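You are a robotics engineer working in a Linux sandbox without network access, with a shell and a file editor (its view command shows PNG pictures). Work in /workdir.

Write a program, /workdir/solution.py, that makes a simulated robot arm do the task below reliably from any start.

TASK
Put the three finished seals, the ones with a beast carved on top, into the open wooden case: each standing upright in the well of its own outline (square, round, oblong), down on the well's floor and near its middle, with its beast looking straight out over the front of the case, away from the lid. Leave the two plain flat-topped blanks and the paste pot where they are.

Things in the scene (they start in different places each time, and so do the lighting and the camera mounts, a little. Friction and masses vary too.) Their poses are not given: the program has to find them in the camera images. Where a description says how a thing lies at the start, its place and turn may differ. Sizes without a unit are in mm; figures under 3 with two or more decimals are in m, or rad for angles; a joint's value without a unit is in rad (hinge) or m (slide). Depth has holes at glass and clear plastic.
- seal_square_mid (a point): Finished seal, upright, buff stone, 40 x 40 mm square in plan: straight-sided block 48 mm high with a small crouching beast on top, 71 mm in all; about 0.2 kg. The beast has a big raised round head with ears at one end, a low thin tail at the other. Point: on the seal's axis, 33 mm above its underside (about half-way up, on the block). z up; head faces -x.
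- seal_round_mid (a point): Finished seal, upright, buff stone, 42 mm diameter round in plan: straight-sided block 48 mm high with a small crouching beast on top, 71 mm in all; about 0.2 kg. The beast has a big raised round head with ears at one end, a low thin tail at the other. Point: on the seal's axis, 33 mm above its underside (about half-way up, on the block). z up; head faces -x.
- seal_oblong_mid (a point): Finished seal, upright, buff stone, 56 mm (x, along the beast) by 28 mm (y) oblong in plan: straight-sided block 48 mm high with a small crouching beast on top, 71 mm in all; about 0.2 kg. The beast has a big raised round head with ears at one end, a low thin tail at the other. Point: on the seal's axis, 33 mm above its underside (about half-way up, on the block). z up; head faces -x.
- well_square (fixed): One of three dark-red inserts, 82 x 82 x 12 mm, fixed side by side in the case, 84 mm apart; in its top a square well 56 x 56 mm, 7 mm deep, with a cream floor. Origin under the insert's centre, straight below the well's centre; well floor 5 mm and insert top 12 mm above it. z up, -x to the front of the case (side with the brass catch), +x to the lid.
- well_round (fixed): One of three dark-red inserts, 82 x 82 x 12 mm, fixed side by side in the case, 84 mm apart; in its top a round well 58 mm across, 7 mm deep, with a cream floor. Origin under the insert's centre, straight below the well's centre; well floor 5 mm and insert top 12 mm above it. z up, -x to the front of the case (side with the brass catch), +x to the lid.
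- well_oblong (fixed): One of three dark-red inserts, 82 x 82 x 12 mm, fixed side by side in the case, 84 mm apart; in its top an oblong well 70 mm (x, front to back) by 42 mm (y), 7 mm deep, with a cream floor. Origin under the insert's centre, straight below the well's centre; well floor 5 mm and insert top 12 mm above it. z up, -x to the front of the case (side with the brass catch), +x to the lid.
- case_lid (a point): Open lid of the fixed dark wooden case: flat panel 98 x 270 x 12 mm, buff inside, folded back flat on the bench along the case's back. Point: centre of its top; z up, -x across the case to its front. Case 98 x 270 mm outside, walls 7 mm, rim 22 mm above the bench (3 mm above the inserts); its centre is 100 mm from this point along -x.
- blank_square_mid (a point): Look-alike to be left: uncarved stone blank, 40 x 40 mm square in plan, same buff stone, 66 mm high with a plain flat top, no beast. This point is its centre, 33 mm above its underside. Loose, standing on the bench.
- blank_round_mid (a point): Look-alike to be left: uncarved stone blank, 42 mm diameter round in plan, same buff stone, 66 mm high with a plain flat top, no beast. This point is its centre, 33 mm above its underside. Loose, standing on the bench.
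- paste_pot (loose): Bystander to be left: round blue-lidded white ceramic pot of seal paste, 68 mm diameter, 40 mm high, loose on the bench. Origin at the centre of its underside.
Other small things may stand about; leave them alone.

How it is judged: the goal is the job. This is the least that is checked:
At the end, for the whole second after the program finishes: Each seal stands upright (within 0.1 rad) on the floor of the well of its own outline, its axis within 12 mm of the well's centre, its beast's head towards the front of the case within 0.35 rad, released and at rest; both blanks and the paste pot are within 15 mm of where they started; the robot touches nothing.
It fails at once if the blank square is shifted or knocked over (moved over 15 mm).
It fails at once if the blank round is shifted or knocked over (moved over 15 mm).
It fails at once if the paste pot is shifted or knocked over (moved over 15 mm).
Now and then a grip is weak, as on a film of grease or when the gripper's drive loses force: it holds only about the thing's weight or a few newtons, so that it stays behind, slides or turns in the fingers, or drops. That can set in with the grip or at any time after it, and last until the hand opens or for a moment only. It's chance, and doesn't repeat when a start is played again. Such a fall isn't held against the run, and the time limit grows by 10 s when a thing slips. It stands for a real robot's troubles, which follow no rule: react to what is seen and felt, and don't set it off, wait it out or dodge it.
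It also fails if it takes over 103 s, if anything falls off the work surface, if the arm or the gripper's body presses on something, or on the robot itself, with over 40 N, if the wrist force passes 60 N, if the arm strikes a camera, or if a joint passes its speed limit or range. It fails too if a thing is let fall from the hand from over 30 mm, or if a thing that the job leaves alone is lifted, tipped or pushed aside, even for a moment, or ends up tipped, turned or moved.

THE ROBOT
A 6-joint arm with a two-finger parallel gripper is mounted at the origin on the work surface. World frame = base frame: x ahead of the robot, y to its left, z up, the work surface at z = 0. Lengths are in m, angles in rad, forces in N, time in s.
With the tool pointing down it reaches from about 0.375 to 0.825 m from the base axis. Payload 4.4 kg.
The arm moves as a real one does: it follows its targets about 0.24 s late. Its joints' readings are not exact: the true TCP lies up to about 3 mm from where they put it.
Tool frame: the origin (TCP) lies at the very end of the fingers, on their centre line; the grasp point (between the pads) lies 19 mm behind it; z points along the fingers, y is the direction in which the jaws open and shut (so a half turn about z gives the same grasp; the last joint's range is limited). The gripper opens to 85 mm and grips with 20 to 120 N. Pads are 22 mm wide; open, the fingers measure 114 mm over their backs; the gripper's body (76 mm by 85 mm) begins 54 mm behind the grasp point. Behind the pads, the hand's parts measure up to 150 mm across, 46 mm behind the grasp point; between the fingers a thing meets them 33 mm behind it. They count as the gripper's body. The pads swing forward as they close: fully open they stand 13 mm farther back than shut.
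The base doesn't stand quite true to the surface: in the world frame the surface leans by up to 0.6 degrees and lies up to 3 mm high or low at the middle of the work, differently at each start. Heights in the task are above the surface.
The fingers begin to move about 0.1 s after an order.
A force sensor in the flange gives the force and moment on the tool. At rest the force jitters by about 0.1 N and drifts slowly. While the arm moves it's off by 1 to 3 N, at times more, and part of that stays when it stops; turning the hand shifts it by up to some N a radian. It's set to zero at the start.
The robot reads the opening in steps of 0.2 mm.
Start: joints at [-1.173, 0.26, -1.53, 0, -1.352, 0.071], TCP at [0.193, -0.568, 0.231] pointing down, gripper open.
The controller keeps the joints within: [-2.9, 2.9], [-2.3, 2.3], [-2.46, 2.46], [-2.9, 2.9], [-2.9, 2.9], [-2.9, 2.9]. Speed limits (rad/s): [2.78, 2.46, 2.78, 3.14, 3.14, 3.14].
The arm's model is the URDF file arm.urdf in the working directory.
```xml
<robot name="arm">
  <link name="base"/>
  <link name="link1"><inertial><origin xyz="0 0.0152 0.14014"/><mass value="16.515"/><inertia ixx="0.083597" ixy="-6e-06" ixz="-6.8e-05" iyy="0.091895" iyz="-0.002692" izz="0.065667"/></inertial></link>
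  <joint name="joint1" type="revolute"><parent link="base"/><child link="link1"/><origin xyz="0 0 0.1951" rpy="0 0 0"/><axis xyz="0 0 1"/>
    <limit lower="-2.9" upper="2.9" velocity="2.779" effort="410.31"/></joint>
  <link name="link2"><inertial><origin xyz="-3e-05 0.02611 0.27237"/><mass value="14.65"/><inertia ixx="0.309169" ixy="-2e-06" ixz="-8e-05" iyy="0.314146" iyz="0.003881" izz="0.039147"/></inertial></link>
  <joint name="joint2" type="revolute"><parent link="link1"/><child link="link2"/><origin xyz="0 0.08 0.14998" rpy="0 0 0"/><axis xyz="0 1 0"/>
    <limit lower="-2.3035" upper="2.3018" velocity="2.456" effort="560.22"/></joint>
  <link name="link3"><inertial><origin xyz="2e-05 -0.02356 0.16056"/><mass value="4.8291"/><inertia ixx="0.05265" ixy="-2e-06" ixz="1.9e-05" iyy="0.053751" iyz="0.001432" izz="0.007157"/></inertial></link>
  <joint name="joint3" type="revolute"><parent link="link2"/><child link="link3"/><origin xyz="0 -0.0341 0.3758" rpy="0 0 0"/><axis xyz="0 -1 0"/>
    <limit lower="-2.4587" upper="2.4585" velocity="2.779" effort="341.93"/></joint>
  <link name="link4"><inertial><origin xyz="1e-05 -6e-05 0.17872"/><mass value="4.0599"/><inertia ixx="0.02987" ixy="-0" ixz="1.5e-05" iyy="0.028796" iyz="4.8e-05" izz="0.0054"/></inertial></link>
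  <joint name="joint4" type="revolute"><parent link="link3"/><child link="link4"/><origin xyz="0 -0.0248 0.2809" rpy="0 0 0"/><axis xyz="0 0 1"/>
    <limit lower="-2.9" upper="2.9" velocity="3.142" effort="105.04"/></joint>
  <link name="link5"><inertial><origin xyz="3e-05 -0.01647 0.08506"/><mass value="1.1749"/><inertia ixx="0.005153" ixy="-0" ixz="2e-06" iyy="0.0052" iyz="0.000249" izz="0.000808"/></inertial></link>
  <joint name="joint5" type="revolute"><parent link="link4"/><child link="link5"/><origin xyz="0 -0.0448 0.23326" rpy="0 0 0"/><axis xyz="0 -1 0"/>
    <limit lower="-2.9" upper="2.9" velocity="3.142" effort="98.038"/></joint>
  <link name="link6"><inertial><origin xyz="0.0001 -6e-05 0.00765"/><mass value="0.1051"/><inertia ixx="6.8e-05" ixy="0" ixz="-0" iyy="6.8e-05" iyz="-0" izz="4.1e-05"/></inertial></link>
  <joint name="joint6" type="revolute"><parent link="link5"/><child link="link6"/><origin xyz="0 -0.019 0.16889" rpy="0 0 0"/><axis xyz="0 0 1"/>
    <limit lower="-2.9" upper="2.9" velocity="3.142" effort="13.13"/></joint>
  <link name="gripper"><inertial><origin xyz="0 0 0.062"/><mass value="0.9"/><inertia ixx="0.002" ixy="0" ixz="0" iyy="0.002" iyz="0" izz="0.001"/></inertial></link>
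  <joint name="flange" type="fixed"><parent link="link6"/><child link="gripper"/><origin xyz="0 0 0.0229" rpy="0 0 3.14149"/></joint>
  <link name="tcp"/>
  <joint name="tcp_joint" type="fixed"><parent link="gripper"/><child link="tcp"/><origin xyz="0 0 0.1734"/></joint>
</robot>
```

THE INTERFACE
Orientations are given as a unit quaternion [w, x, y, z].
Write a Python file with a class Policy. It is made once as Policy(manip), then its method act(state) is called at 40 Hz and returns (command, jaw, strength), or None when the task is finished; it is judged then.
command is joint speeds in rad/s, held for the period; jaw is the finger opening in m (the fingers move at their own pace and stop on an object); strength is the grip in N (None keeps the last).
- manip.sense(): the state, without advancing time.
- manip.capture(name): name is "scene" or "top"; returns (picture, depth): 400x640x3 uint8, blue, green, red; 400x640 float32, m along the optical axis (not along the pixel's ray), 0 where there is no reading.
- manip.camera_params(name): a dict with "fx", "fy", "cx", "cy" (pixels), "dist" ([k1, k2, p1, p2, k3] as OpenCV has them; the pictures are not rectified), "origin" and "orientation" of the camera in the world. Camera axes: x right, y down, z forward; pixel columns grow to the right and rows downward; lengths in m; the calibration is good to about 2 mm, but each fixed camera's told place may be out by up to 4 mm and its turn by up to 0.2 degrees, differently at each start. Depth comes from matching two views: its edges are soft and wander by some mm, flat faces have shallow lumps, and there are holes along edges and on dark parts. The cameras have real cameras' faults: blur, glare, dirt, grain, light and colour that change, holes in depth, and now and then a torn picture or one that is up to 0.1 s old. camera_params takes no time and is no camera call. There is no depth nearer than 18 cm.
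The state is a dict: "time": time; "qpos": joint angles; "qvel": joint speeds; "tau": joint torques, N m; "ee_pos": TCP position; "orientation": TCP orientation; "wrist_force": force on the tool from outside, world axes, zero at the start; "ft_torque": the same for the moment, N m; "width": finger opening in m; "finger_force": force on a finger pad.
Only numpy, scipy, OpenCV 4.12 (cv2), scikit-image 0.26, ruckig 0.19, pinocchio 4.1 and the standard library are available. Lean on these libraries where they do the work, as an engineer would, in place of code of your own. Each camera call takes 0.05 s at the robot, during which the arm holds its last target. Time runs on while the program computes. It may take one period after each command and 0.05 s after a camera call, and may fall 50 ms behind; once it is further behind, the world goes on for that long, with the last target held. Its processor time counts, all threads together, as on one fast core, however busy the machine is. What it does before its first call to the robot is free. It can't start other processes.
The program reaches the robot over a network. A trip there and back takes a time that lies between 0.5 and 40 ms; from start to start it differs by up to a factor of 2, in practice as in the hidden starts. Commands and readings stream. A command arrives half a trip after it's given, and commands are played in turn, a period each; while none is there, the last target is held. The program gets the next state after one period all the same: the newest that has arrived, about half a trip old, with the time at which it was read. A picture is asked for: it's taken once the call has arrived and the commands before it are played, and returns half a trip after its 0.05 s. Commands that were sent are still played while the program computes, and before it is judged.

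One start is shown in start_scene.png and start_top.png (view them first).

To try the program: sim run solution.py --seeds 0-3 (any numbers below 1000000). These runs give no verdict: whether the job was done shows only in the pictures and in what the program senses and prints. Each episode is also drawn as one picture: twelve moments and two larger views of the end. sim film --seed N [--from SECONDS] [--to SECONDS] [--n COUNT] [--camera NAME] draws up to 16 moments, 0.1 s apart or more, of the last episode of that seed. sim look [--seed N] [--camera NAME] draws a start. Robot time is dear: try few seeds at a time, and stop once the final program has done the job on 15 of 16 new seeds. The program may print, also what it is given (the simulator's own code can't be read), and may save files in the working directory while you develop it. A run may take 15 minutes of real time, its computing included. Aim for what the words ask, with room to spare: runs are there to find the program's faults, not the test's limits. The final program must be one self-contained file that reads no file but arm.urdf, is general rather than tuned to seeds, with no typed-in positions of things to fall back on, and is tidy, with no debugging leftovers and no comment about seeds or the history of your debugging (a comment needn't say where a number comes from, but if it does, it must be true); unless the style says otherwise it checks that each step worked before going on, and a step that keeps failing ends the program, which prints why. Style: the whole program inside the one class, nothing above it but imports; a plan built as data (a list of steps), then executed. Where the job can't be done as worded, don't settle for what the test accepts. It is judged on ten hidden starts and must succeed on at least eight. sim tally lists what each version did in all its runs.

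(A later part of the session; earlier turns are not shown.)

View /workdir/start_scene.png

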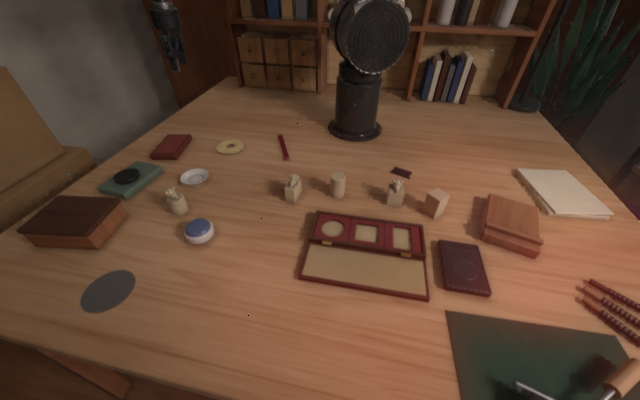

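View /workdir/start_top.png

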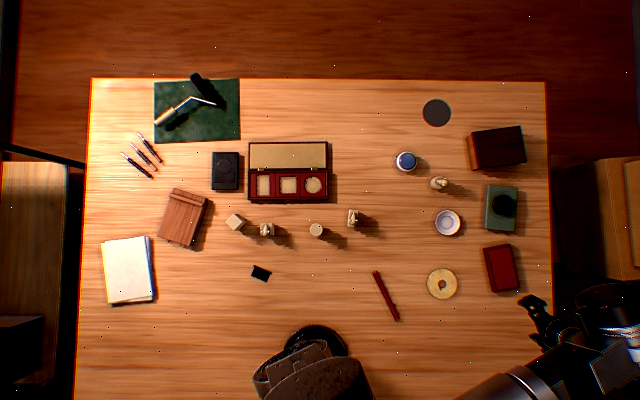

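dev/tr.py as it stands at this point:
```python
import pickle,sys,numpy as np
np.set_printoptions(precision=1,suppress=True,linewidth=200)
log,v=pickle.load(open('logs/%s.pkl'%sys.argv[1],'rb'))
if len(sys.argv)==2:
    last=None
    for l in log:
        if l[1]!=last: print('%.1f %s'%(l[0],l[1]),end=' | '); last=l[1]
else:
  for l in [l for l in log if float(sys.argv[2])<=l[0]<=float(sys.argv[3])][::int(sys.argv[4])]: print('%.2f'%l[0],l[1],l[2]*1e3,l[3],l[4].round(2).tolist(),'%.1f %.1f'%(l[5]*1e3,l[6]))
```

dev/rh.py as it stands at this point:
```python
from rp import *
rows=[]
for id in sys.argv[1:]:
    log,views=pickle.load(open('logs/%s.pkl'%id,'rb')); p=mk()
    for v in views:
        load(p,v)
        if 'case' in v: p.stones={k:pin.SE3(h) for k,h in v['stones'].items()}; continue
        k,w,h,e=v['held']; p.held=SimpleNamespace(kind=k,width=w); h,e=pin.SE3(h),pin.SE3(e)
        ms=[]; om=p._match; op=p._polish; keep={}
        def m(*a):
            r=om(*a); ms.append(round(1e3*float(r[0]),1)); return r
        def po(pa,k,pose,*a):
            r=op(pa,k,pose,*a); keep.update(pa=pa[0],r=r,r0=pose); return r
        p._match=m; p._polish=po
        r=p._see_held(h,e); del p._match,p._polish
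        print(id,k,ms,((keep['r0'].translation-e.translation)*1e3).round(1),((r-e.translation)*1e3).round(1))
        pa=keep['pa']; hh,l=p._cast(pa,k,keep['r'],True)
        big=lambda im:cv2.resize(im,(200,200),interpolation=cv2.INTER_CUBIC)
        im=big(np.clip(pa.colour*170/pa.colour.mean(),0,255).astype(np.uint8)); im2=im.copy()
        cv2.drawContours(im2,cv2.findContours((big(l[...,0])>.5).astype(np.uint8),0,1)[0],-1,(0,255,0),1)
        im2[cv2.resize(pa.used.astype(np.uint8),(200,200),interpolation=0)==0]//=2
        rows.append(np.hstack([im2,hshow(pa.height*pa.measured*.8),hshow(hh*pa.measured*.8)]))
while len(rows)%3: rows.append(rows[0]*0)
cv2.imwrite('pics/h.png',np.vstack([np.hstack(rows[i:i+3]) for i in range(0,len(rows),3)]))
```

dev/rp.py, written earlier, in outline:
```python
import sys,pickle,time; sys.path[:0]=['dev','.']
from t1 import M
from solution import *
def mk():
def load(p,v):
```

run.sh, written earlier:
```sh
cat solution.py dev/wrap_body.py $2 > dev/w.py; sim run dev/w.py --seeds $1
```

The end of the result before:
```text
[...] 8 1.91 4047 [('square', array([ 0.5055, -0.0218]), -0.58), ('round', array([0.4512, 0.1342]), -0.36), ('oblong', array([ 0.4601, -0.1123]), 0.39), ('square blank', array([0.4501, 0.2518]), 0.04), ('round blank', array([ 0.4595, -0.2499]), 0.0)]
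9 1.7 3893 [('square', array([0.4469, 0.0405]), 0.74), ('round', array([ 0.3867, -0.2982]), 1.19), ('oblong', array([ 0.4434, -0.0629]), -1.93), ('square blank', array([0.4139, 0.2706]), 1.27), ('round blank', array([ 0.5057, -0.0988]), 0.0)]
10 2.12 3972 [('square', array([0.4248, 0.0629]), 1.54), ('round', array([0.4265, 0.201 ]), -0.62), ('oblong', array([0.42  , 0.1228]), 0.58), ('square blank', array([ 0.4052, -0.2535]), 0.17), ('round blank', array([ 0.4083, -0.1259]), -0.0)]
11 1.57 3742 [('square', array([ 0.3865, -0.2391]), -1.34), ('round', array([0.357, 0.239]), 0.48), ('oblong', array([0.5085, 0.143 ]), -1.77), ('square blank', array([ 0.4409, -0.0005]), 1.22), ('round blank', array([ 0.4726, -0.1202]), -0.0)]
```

```bash
cd /workdir; time sh dev/run.sh 11-16 | grep -v drawn
```

```text
seed 11: ran (48.43 s, 2.83 s of it while the program computed)
  peaks (forces smoothed over 0.04 s; joint_speed as a share of its limit): {'wrist_N': 15.32, 'joint_speed': 0.63}
  printed:
    id 0.40479
          grip w=41.2 dFz=16 ff=20; carry ffmin=21 dFz=-1.0; seen [-0.1 -0.4 -0.6] bias [0. 0.]; touch dz=2.2 Fpk=1
          err [0.3 0.8 0. ] yaw -0.04 tilt 0.00
     16.3 s  the round seal is seated
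          grip w=27.5 dFz=17 ff=22; carry ffmin=20 dFz=-0.8; seen [-1.5  0.  -1.4] bias [-0.1 -0.2]; touch dz=2.0 Fpk=1
          err [0.4 0.6 0. ] yaw -0.03 tilt 0.00
     31.5 s  the oblong seal is seated
          grip w=39.6 dFz=14 ff=21; carry ffmin=28 dFz=-0.8; seen [-1.5  1.4 -3.3] bias [-1.  -0.3]; touch dz=2.3 Fpk=1
          err [ 2.2 -0.1  0. ] yaw -0.02 tilt 0.00
     45.8 s  the square seal is seated
     45.8 s  all three seals are seated
seed 12: ran (52.39 s, 3.26 s of it while the program computed)
  peaks (forces smoothed over 0.04 s; joint_speed as a share of its limit): {'wrist_N': 16.68, 'joint_speed': 0.63}
  printed:
    id 0.41421
          grip w=27.7 dFz=14 ff=22; carry ffmin=20 dFz=-1.0; seen [ 2.9  3.  -0.1] bias [0. 0.]; touch dz=2.2 Fpk=1
          err [ 1.5 -0.1  0. ] yaw -0.01 tilt 0.00
     15.3 s  the oblong seal is seated
          grip w=41.4 dFz=13 ff=21; carry ffmin=21 dFz=-0.3; seen [-0.7  0.4 -0.6] bias [0.7 2.4]; touch dz=2.3 Fpk=1
          err [1.2 0.  0. ] yaw 0.01 tilt 0.00
     32.7 s  the round seal is seated
          grip w=39.8 dFz=17 ff=21; carry ffmin=21 dFz=0.5; seen [ 1.3 -0.  -0.4] bias [0.3 2.7]; touch dz=2.2 Fpk=1
          err [1.8 0.6 0. ] yaw 0.01 tilt 0.00
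     49.0 s  the square seal is seated
     49.0 s  all three seals are seated
seed 13: ran (50.92 s, 2.68 s of it while the program computed)
  peaks (forces smoothed over 0.04 s; joint_speed as a share of its limit): {'wrist_N': 15.41, 'joint_speed': 0.63}
  printed:
    id 0.44284
          grip w=39.6 dFz=16 ff=21; carry ffmin=20 dFz=-0.2; seen [-0.9  2.6 -0.7] bias [0. 0.]; touch dz=2.1 Fpk=1
          err [0.8 0.4 0. ] yaw 0.02 tilt 0.00
     15.7 s  the square seal is seated
          grip w=27.5 dFz=15 ff=23; carry ffmin=21 dFz=-0.2; seen [ 0.6 -0.9 -0.7] bias [0.4 1.6]; touch dz=2.0 Fpk=1
          err [1.4 1.6 0. ] yaw -0.01 tilt 0.00
     32.4 s  the oblong seal is seated
          grip w=41.2 dFz=16 ff=20; carry ffmin=21 dFz=-0.8; seen [-0.4  2.5 -0.2] bias [0.9 1.4]; touch dz=2.2 Fpk=1
          err [1.1 1.  0. ] yaw 0.03 tilt 0.00
     48.0 s  the round seal is seated
     48.0 s  all three seals are seated
seed 14: ran (48.58 s, 2.65 s of it while the program computed)
  peaks (forces smoothed over 0.04 s; joint_speed as a share of its limit): {'wrist_N': 20.46, 'joint_speed': 0.63}
  printed:
    id 0.42735
          grip w=40.2 dFz=20 ff=20; carry ffmin=20 dFz=-1.0; seen [-6.8  4.4  0.6] bias [0. 0.]; touch dz=2.3 Fpk=1
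          err [2.9 0.  0. ] yaw 0.02 tilt 0.00
     15.1 s  the square seal is seated
          grip w=27.5 dFz=9 ff=23; carry ffmin=21 dFz=-0.1; seen [ 2.3  0.9 -1. ] bias [-2.   3.9]; touch dz=2.3 Fpk=1
          err [1.2 0.6 0. ] yaw -0.01 tilt 0.00
     30.6 s  the oblong seal is seated
          grip w=41.4 dFz=13 ff=20; carry ffmin=21 dFz=-1.4; seen [-1.1 -2.3 -0.7] bias [-1.1  4.7]; touch dz=2.3 Fpk=1
          err [3.6 1.6 0. ] yaw 0.04 tilt 0.00
     45.9 s  the round seal is seated
     45.9 s  all three seals are seated
seed 15: ran (50.1 s, 2.61 s of it while the program computed)
  peaks (forces smoothed over 0.04 s; joint_speed as a share of its limit): {'wrist_N': 16.64, 'joint_speed': 0.61}
  printed:
    id 0.40562
          grip w=41.4 dFz=16 ff=20; carry ffmin=21 dFz=-0.4; seen [-4.1  2.8 -0.4] bias [0. 0.]; touch dz=2.2 Fpk=1
          err [2.  0.1 0. ] yaw 0.04 tilt 0.00
     15.0 s  the round seal is seated
          grip w=27.5 dFz=12 ff=23; carry ffmin=21 dFz=0.3; seen [-1.4  0.2 -1.1] bias [-1.3  2.8]; touch dz=2.2 Fpk=1
          err [1.6 0.3 0. ] yaw -0.03 tilt 0.00
     31.3 s  the oblong seal is seated
          grip w=42.4 dFz=18 ff=19; carry ffmin=21 dFz=-0.7; seen [3.6 1.6 0.7] bias [-1.9  3.1]; touch dz=2.2 Fpk=3
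          err [-0.  -0.2  0. ] yaw 0.01 tilt 0.00
     47.4 s  the square seal is seated
     47.4 s  all three seals are seated
seed 16: ran (47.48 s, 2.19 s of it while the program computed)
  peaks (forces smoothed over 0.04 s; joint_speed as a share of its limit): {'wrist_N': 15.65, 'joint_speed': 0.63}
  printed:
    id 0.41570
          grip w=39.8 dFz=14 ff=21; carry ffmin=21 dFz=-0.6; seen [-0.6  0.7  0.4] bias [0. 0.]; touch dz=2.0 Fpk=1
          err [2.3 0.7 0. ] yaw -0.03 tilt 0.00
     15.4 s  the square seal is seated
          grip w=27.7 dFz=16 ff=22; carry ffmin=21 dFz=0.0; seen [-0.5  0.9 -0.4] bias [-0.5  0.2]; touch dz=2.2 Fpk=1
          err [ 0.8 -0.6  0. ] yaw -0.00 tilt 0.00
     30.5 s  the oblong seal is seated
          grip w=41.4 dFz=16 ff=20; carry ffmin=21 dFz=-0.4; seen [ 0.  -0.4 -0.1] bias [-0.7  0.6]; touch dz=2.2 Fpk=1
          err [2.1 0.9 0. ] yaw 0.03 tilt 0.00
     44.9 s  the round seal is seated
     44.9 s  all three seals are seated
6 run

real	3m30.589s
user	0m0.057s
sys	0m0.016s
```

```bash
cd /workdir; python3 dev/tr.py 0.40562; echo; python3 dev/tr.py 0.40562 37 42 6;  python3 dev/tr.py 0.40479; echo; python3 dev/tr.py 0.40479 36.5 40 4; export OMP_NUM_THREADS=1; python3 dev/rh.py 0.40562 0.40479 0.42735; python3 - <<'E'
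import sys; sys.path.insert(0,'dev')
from rp import *
rows=[]
for id in '0.40479 0.41421 0.44284 0.42735 0.40562 0.41570'.split():
    log,views=pickle.load(open('logs/%s.pkl'%id,'rb')); p=mk(); load(p,views[-1]); row=[]
    for c,z in zip(p.cams,(0.04,0.03)):
        u,v=p._project(c,np.r_[p.case[:2],z])[0].astype(int); w=50 if c.name=='top' else 70
        row.append(cv2.resize(c.colour[v-w//2:v+w//2,u-w:u+w].astype(np.uint8),(480,240),interpolation=cv2.INTER_CUBIC))
    rows.append(np.hstack(row))
cv2.imwrite('pics/end.png',np.vstack([np.hstack(rows[i:i+2]) for i in (0,2,4)]))
E
```

View /workdir/pics/end.png

View /workdir/pics/h.png

```text
0.0  | 2.3 jaw | 2.3 swing | 3.5 descend | 6.2 grip | 6.6 lift | 7.8 carry | 9.3 sight | 10.4 set_down | 11.9 release | 12.3 rise | 13.6 swing | 16.2 jaw | 16.3 swing | 17.4 descend | 20.1 grip | 20.6 lift | 22.0 carry | 24.1 sight | 26.0 set_down | 28.0 release | 28.4 rise | 29.7 swing | 33.1 jaw | 33.1 swing | 35.0 descend | 37.6 grip | 38.0 lift | 39.1 carry | 40.9 sight | 42.2 set_down | 44.2 release | 44.7 rise | 45.9 swing | 
37.00 descend [411.9 223.4  29.1] [-4.3 -1.7  0.6] [0.05, -0.13, 0.08] 62.0 0.0
37.15 descend [412.1 223.5  27.3] [-4.2 -1.4  1.5] [0.06, -0.12, 0.06] 62.0 0.0
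37.30 descend [412.1 223.4  26.4] [-4.1 -1.2  1. ] [0.05, -0.11, 0.07] 62.0 0.0
37.45 descend [412.  223.4  26.1] [-3.7 -1.3  1.2] [0.03, -0.12, 0.06] 62.0 0.0
37.60 grip [412.  223.4  26. ] [-3.4 -1.6  0.8] [0.05, -0.11, 0.06] 62.0 0.0
37.75 grip [411.9 223.3  25.8] [-3.5 -1.4  1.1] [0.06, -0.12, 0.06] 52.6 0.0
37.90 grip [412.  223.4  25.9] [-5.4  0.9 17.4] [0.92, 0.27, 0.1] 42.4 18.9
38.05 lift [412.  223.4  25.9] [-5.5  0.8 17.4] [0.93, 0.28, 0.1] 42.4 18.9
38.20 lift [411.9 223.4  25.9] [-5.5  0.8 17.5] [0.92, 0.28, 0.1] 42.4 18.9
38.35 lift [411.9 223.4  25.9] [-5.6  0.8 17.4] [0.93, 0.28, 0.1] 42.4 18.9
38.50 lift [411.9 223.4  25.9] [-5.5  0.9 17.5] [0.93, 0.28, 0.09] 42.4 18.9
38.65 lift [410.  222.1  27.6] [-4.3 -2.2 -2. ] [0.04, -0.11, 0.07] 42.2 20.5
38.80 lift [407.6 220.6  36.8] [-3.4 -2.1 -2.2] [0.05, -0.12, 0.07] 42.2 20.6
38.95 lift [407.9 220.9  53.2] [-4.4 -2.1 -1.7] [0.01, -0.08, 0.08] 42.2 20.6
39.10 lift [412.4 223.9  69.9] [-4.3 -0.9 -0.4] [0.05, -0.15, 0.08] 42.2 20.5
39.25 carry [412.7 224.2  75.3] [-3.7 -1.5 -1.3] [0.04, -0.12, 0.06] 42.2 20.5
39.40 carry [411.4 223.3  75.3] [-4.3 -1.4 -1.6] [0.05, -0.12, 0.08] 42.2 20.5
39.55 carry [413.6 218.5  75.3] [-4.7 -0.3 -1.7] [0.09, -0.09, 0.08] 42.2 20.6
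39.70 carry [422.9 202.   76.9] [-5.  -0.5 -1.7] [0.07, -0.11, 0.07] 42.2 20.5
39.85 carry [435.  175.9  77.9] [-4.2 -0.4 -0.9] [0.04, -0.13, 0.04] 42.2 20.5
40.00 carry [446.8 146.1  77.4] [-3.4  0.4 -2.9] [-0.04, -0.02, 0.03] 42.2 20.5
40.15 carry [466.3 120.   78.2] [-2.4  0.7 -1.3] [-0.02, -0.06, 0.01] 42.2 20.6
40.30 carry [489.1  96.5  77.9] [-2.5  1.  -0.8] [-0.05, -0.05, 0.01] 42.2 20.6
40.45 carry [514.3  76.2  77.3] [-1.8  0.8 -0.9] [-0.05, -0.06, -0.0] 42.2 20.6
40.60 carry [542.4  59.5  77.2] [-0.3  0.5 -1.4] [-0.07, -0.04, 0.0] 42.2 20.6
40.75 carry [571.1  46.9  76.8] [-0.6  0.4 -1.6] [-0.05, -0.05, -0.01] 42.2 20.6
40.90 carry [592.9  39.2  74.9] [ 1.1 -0.2 -1.1] [-0.04, -0.07, -0.01] 42.2 20.6
41.05 sight [602.3  35.9  73.5] [ 0.4 -0.6 -2.3] [-0.02, -0.03, 0.01] 42.2 20.6
41.20 sight [604.6  35.2  74.7] [-0.1 -0.2 -1.6] [-0.02, -0.01, -0.01] 42.2 20.5
41.35 sight [605.9  34.7  75.8] [ 0.4 -0.2 -1.1] [-0.03, -0.0, 0.01] 42.2 20.5
41.50 sight [606.9  34.4  76.4] [ 0.1 -0.2 -1.4] [-0.03, -0.01, -0.02] 42.2 20.5
41.65 sight [606.5  34.2  75.1] [ 0.4 -0.5 -1.6] [-0.02, 0.0, 0.02] 42.2 20.5
0.0  | 2.5 jaw | 2.5 swing | 4.5 descend | 6.9 grip | 7.3 lift | 8.5 carry | 10.6 sight | 11.2 set_down | 13.1 release | 13.5 rise | 14.8 swing | 17.6 jaw | 17.7 swing | 19.4 descend | 21.9 grip | 22.3 lift | 23.5 carry | 24.8 sight | 25.9 set_down | 27.9 release | 28.4 rise | 29.6 swing | 32.8 jaw | 32.9 swing | 33.9 descend | 36.4 grip | 36.8 lift | 38.0 carry | 40.1 sight | 41.0 set_down | 42.7 release | 43.1 rise | 44.3 swing | 
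36.52 grip [ 389.4 -238.5   24.1] [-0.  -0.3  0.2] [-0.0, -0.01, -0.01] 61.4 0.0
36.62 grip [ 389.4 -238.5   24.1] [-0.4 -0.6  0.1] [0.0, 0.01, -0.0] 47.5 0.0
36.72 grip [ 389.4 -238.7   24.1] [ 1.8  1.3 12.5] [0.33, -0.41, -0.01] 39.6 20.6
36.82 grip [ 389.4 -238.7   24.1] [ 1.6  1.3 12.1] [0.37, -0.36, -0.01] 39.6 20.6
36.92 lift [ 389.3 -238.7   24.1] [-0.3 -0.7 -1. ] [-0.01, 0.02, 0.0] 39.8 8.9
37.02 lift [ 389.3 -238.7   24.1] [-0.3 -0.5 -0.3] [-0.0, -0.0, 0.0] 40.0 4.1
37.12 lift [ 389.3 -238.7   24.1] [-0.3 -0.4 -0.4] [-0.0, -0.01, -0.01] 40.0 4.0
37.22 lift [ 389.4 -238.7   24.1] [-0.3 -0.4 -0.1] [0.0, -0.01, -0.01] 40.0 4.0
37.32 lift [ 389.3 -238.7   24.1] [-0.4 -0.4 -0.3] [0.0, -0.0, 0.01] 40.0 4.0
37.42 lift [ 388.6 -238.4   24.4] [ 0.2 -0.1 -0.8] [-0.01, -0.05, -0.01] 40.0 3.9
37.52 lift [ 386.6 -237.4   27.4] [-0.8 -0.7 -2.4] [-0.01, -0.0, -0.02] 39.4 28.4
37.62 lift [ 385.6 -236.9   33.6] [ 0.5  0.2 -1.7] [-0.02, -0.01, -0.0] 39.4 28.4
37.72 lift [ 384.6 -236.4   42.3] [-0.9 -0.4 -2.5] [0.01, 0.04, -0.01] 39.4 28.5
37.82 lift [ 386.  -237.1   53.5] [-0.5 -0.  -1.7] [0.0, 0.01, -0.01] 39.4 28.5
37.92 lift [ 389.2 -238.7   64.6] [-0.2 -0.6 -1.4] [-0.0, -0.01, -0.01] 39.4 28.5
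38.02 carry [ 390.9 -239.5   71.6] [-0.8  0.4 -1.5] [-0.02, -0.02, -0.0] 39.4 28.5
38.12 carry [ 390.3 -239.2   73.4] [-0.6  0.1 -1.8] [-0.01, 0.0, -0.01] 39.4 28.5
38.22 carry [ 389.2 -238.7   73.4] [-0.9  0.2 -2.2] [0.01, 0.04, -0.01] 39.4 28.5
38.32 carry [ 390.9 -238.7   74.7] [-0.7  0.2 -1.8] [-0.01, 0.06, -0.01] 39.4 28.5
38.42 carry [ 397.7 -238.6   76.8] [-0.9 -0.7 -1.7] [-0.0, 0.08, -0.02] 39.4 28.5
38.52 carry [ 410.1 -237.8   77.8] [-0.2  0.3 -1.9] [-0.02, 0.05, -0.01] 39.4 28.5
38.62 carry [ 426.7 -235.4   76.9] [-0.1 -0.2 -1.3] [-0.03, 0.02, -0.0] 39.4 28.5
38.72 carry [ 445.5 -231.4   75.2] [-0.8 -1.4 -2.5] [-0.02, 0.01, -0.01] 39.4 28.5
38.82 carry [ 465.3 -225.9   73.9] [ 0.5  0.4 -1.1] [-0.03, -0.01, -0.0] 39.4 28.5
38.92 carry [ 485.5 -218.7   73.4] [ 0.6 -0.3 -2.5] [-0.02, -0.01, -0.0] 39.4 28.5
39.02 carry [ 505.3 -209.6   73.3] [ 1.5 -0.8 -1.9] [-0.02, -0.01, 0.0] 39.4 28.5
39.12 carry [ 524.1 -198.2   73.3] [ 1.3 -0.8 -0.7] [-0.03, -0.01, 0.01] 39.4 28.5
39.22 carry [ 541.2 -184.5   73.1] [ 1.7 -0.  -1.1] [-0.03, -0.02, -0.0] 39.4 28.5
39.32 carry [ 556.2 -168.6   72.9] [ 2.4 -0.3 -0.8] [-0.02, -0.02, -0.0] 39.4 28.5
39.42 carry [ 568.9 -150.8   72.7] [ 1.8 -0.5 -1.8] [-0.02, -0.01, -0.01] 39.4 28.5
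39.52 carry [ 579.3 -131.5   72.7] [ 2.   0.4 -2.2] [-0.01, -0.02, -0.0] 39.4 28.5
39.62 carry [ 587.3 -111.    72.7] [ 1.2  0.4 -0.6] [-0.01, -0.01, -0.0] 39.4 28.5
39.72 carry [593.  -89.7  72.8] [ 0.9  0.6 -0.6] [-0.01, -0.03, 0.01] 39.4 28.5
39.82 carry [596.8 -68.   73. ] [ 2.3  0.7 -1.4] [-0.01, -0.02, -0.01] 39.4 28.5
39.92 carry [598.9 -46.8  73. ] [ 1.  -0.5 -1.7] [0.03, -0.01, 0.0] 39.4 28.5
0.40562 round [2.9, 3.4, 4.5, 5.6, 6.7, 7.5] [-3.6  1.6 -0. ] [-4.1  2.8 -0.4]
0.40562 oblong [2.2, 3.1, 4.1, 5.2, 6.0, 6.9] [-3.2 -0.   0. ] [-1.4  0.2 -1.1]
0.40562 square [2.1, 2.6, 2.5, 2.4, 2.8, 3.7] [3.2 0.4 0. ] [3.6 1.6 0.7]
0.40479 round [2.1, 2.4, 3.7, 4.8, 5.9, 7.0] [0. 0. 0.] [-0.1 -0.4 -0.6]
0.40479 oblong [3.1, 3.7, 4.5, 5.4, 6.1, 7.0] [0. 0. 0.] [-1.5  0.  -1.4]
0.40479 square [2.5, 2.4, 3.4, 4.3, 5.5, 6.5] [ 0. -0.  0.] [-1.5  1.4 -3.3]
0.42735 square [3.2, 4.7, 6.0, 6.9, 7.8, 8.6] [-6.9  1.4  0. ] [-6.8  4.4  0.6]
0.42735 oblong [3.5, 3.6, 4.0, 4.9, 5.6, 6.6] [ 3.2  0.1 -0. ] [ 2.3  0.9 -1. ]
0.42735 round [2.9, 3.8, 4.6, 5.6, 6.4, 7.1] [ 0.4 -2.3  0. ] [-1.1 -2.3 -0.7]
```

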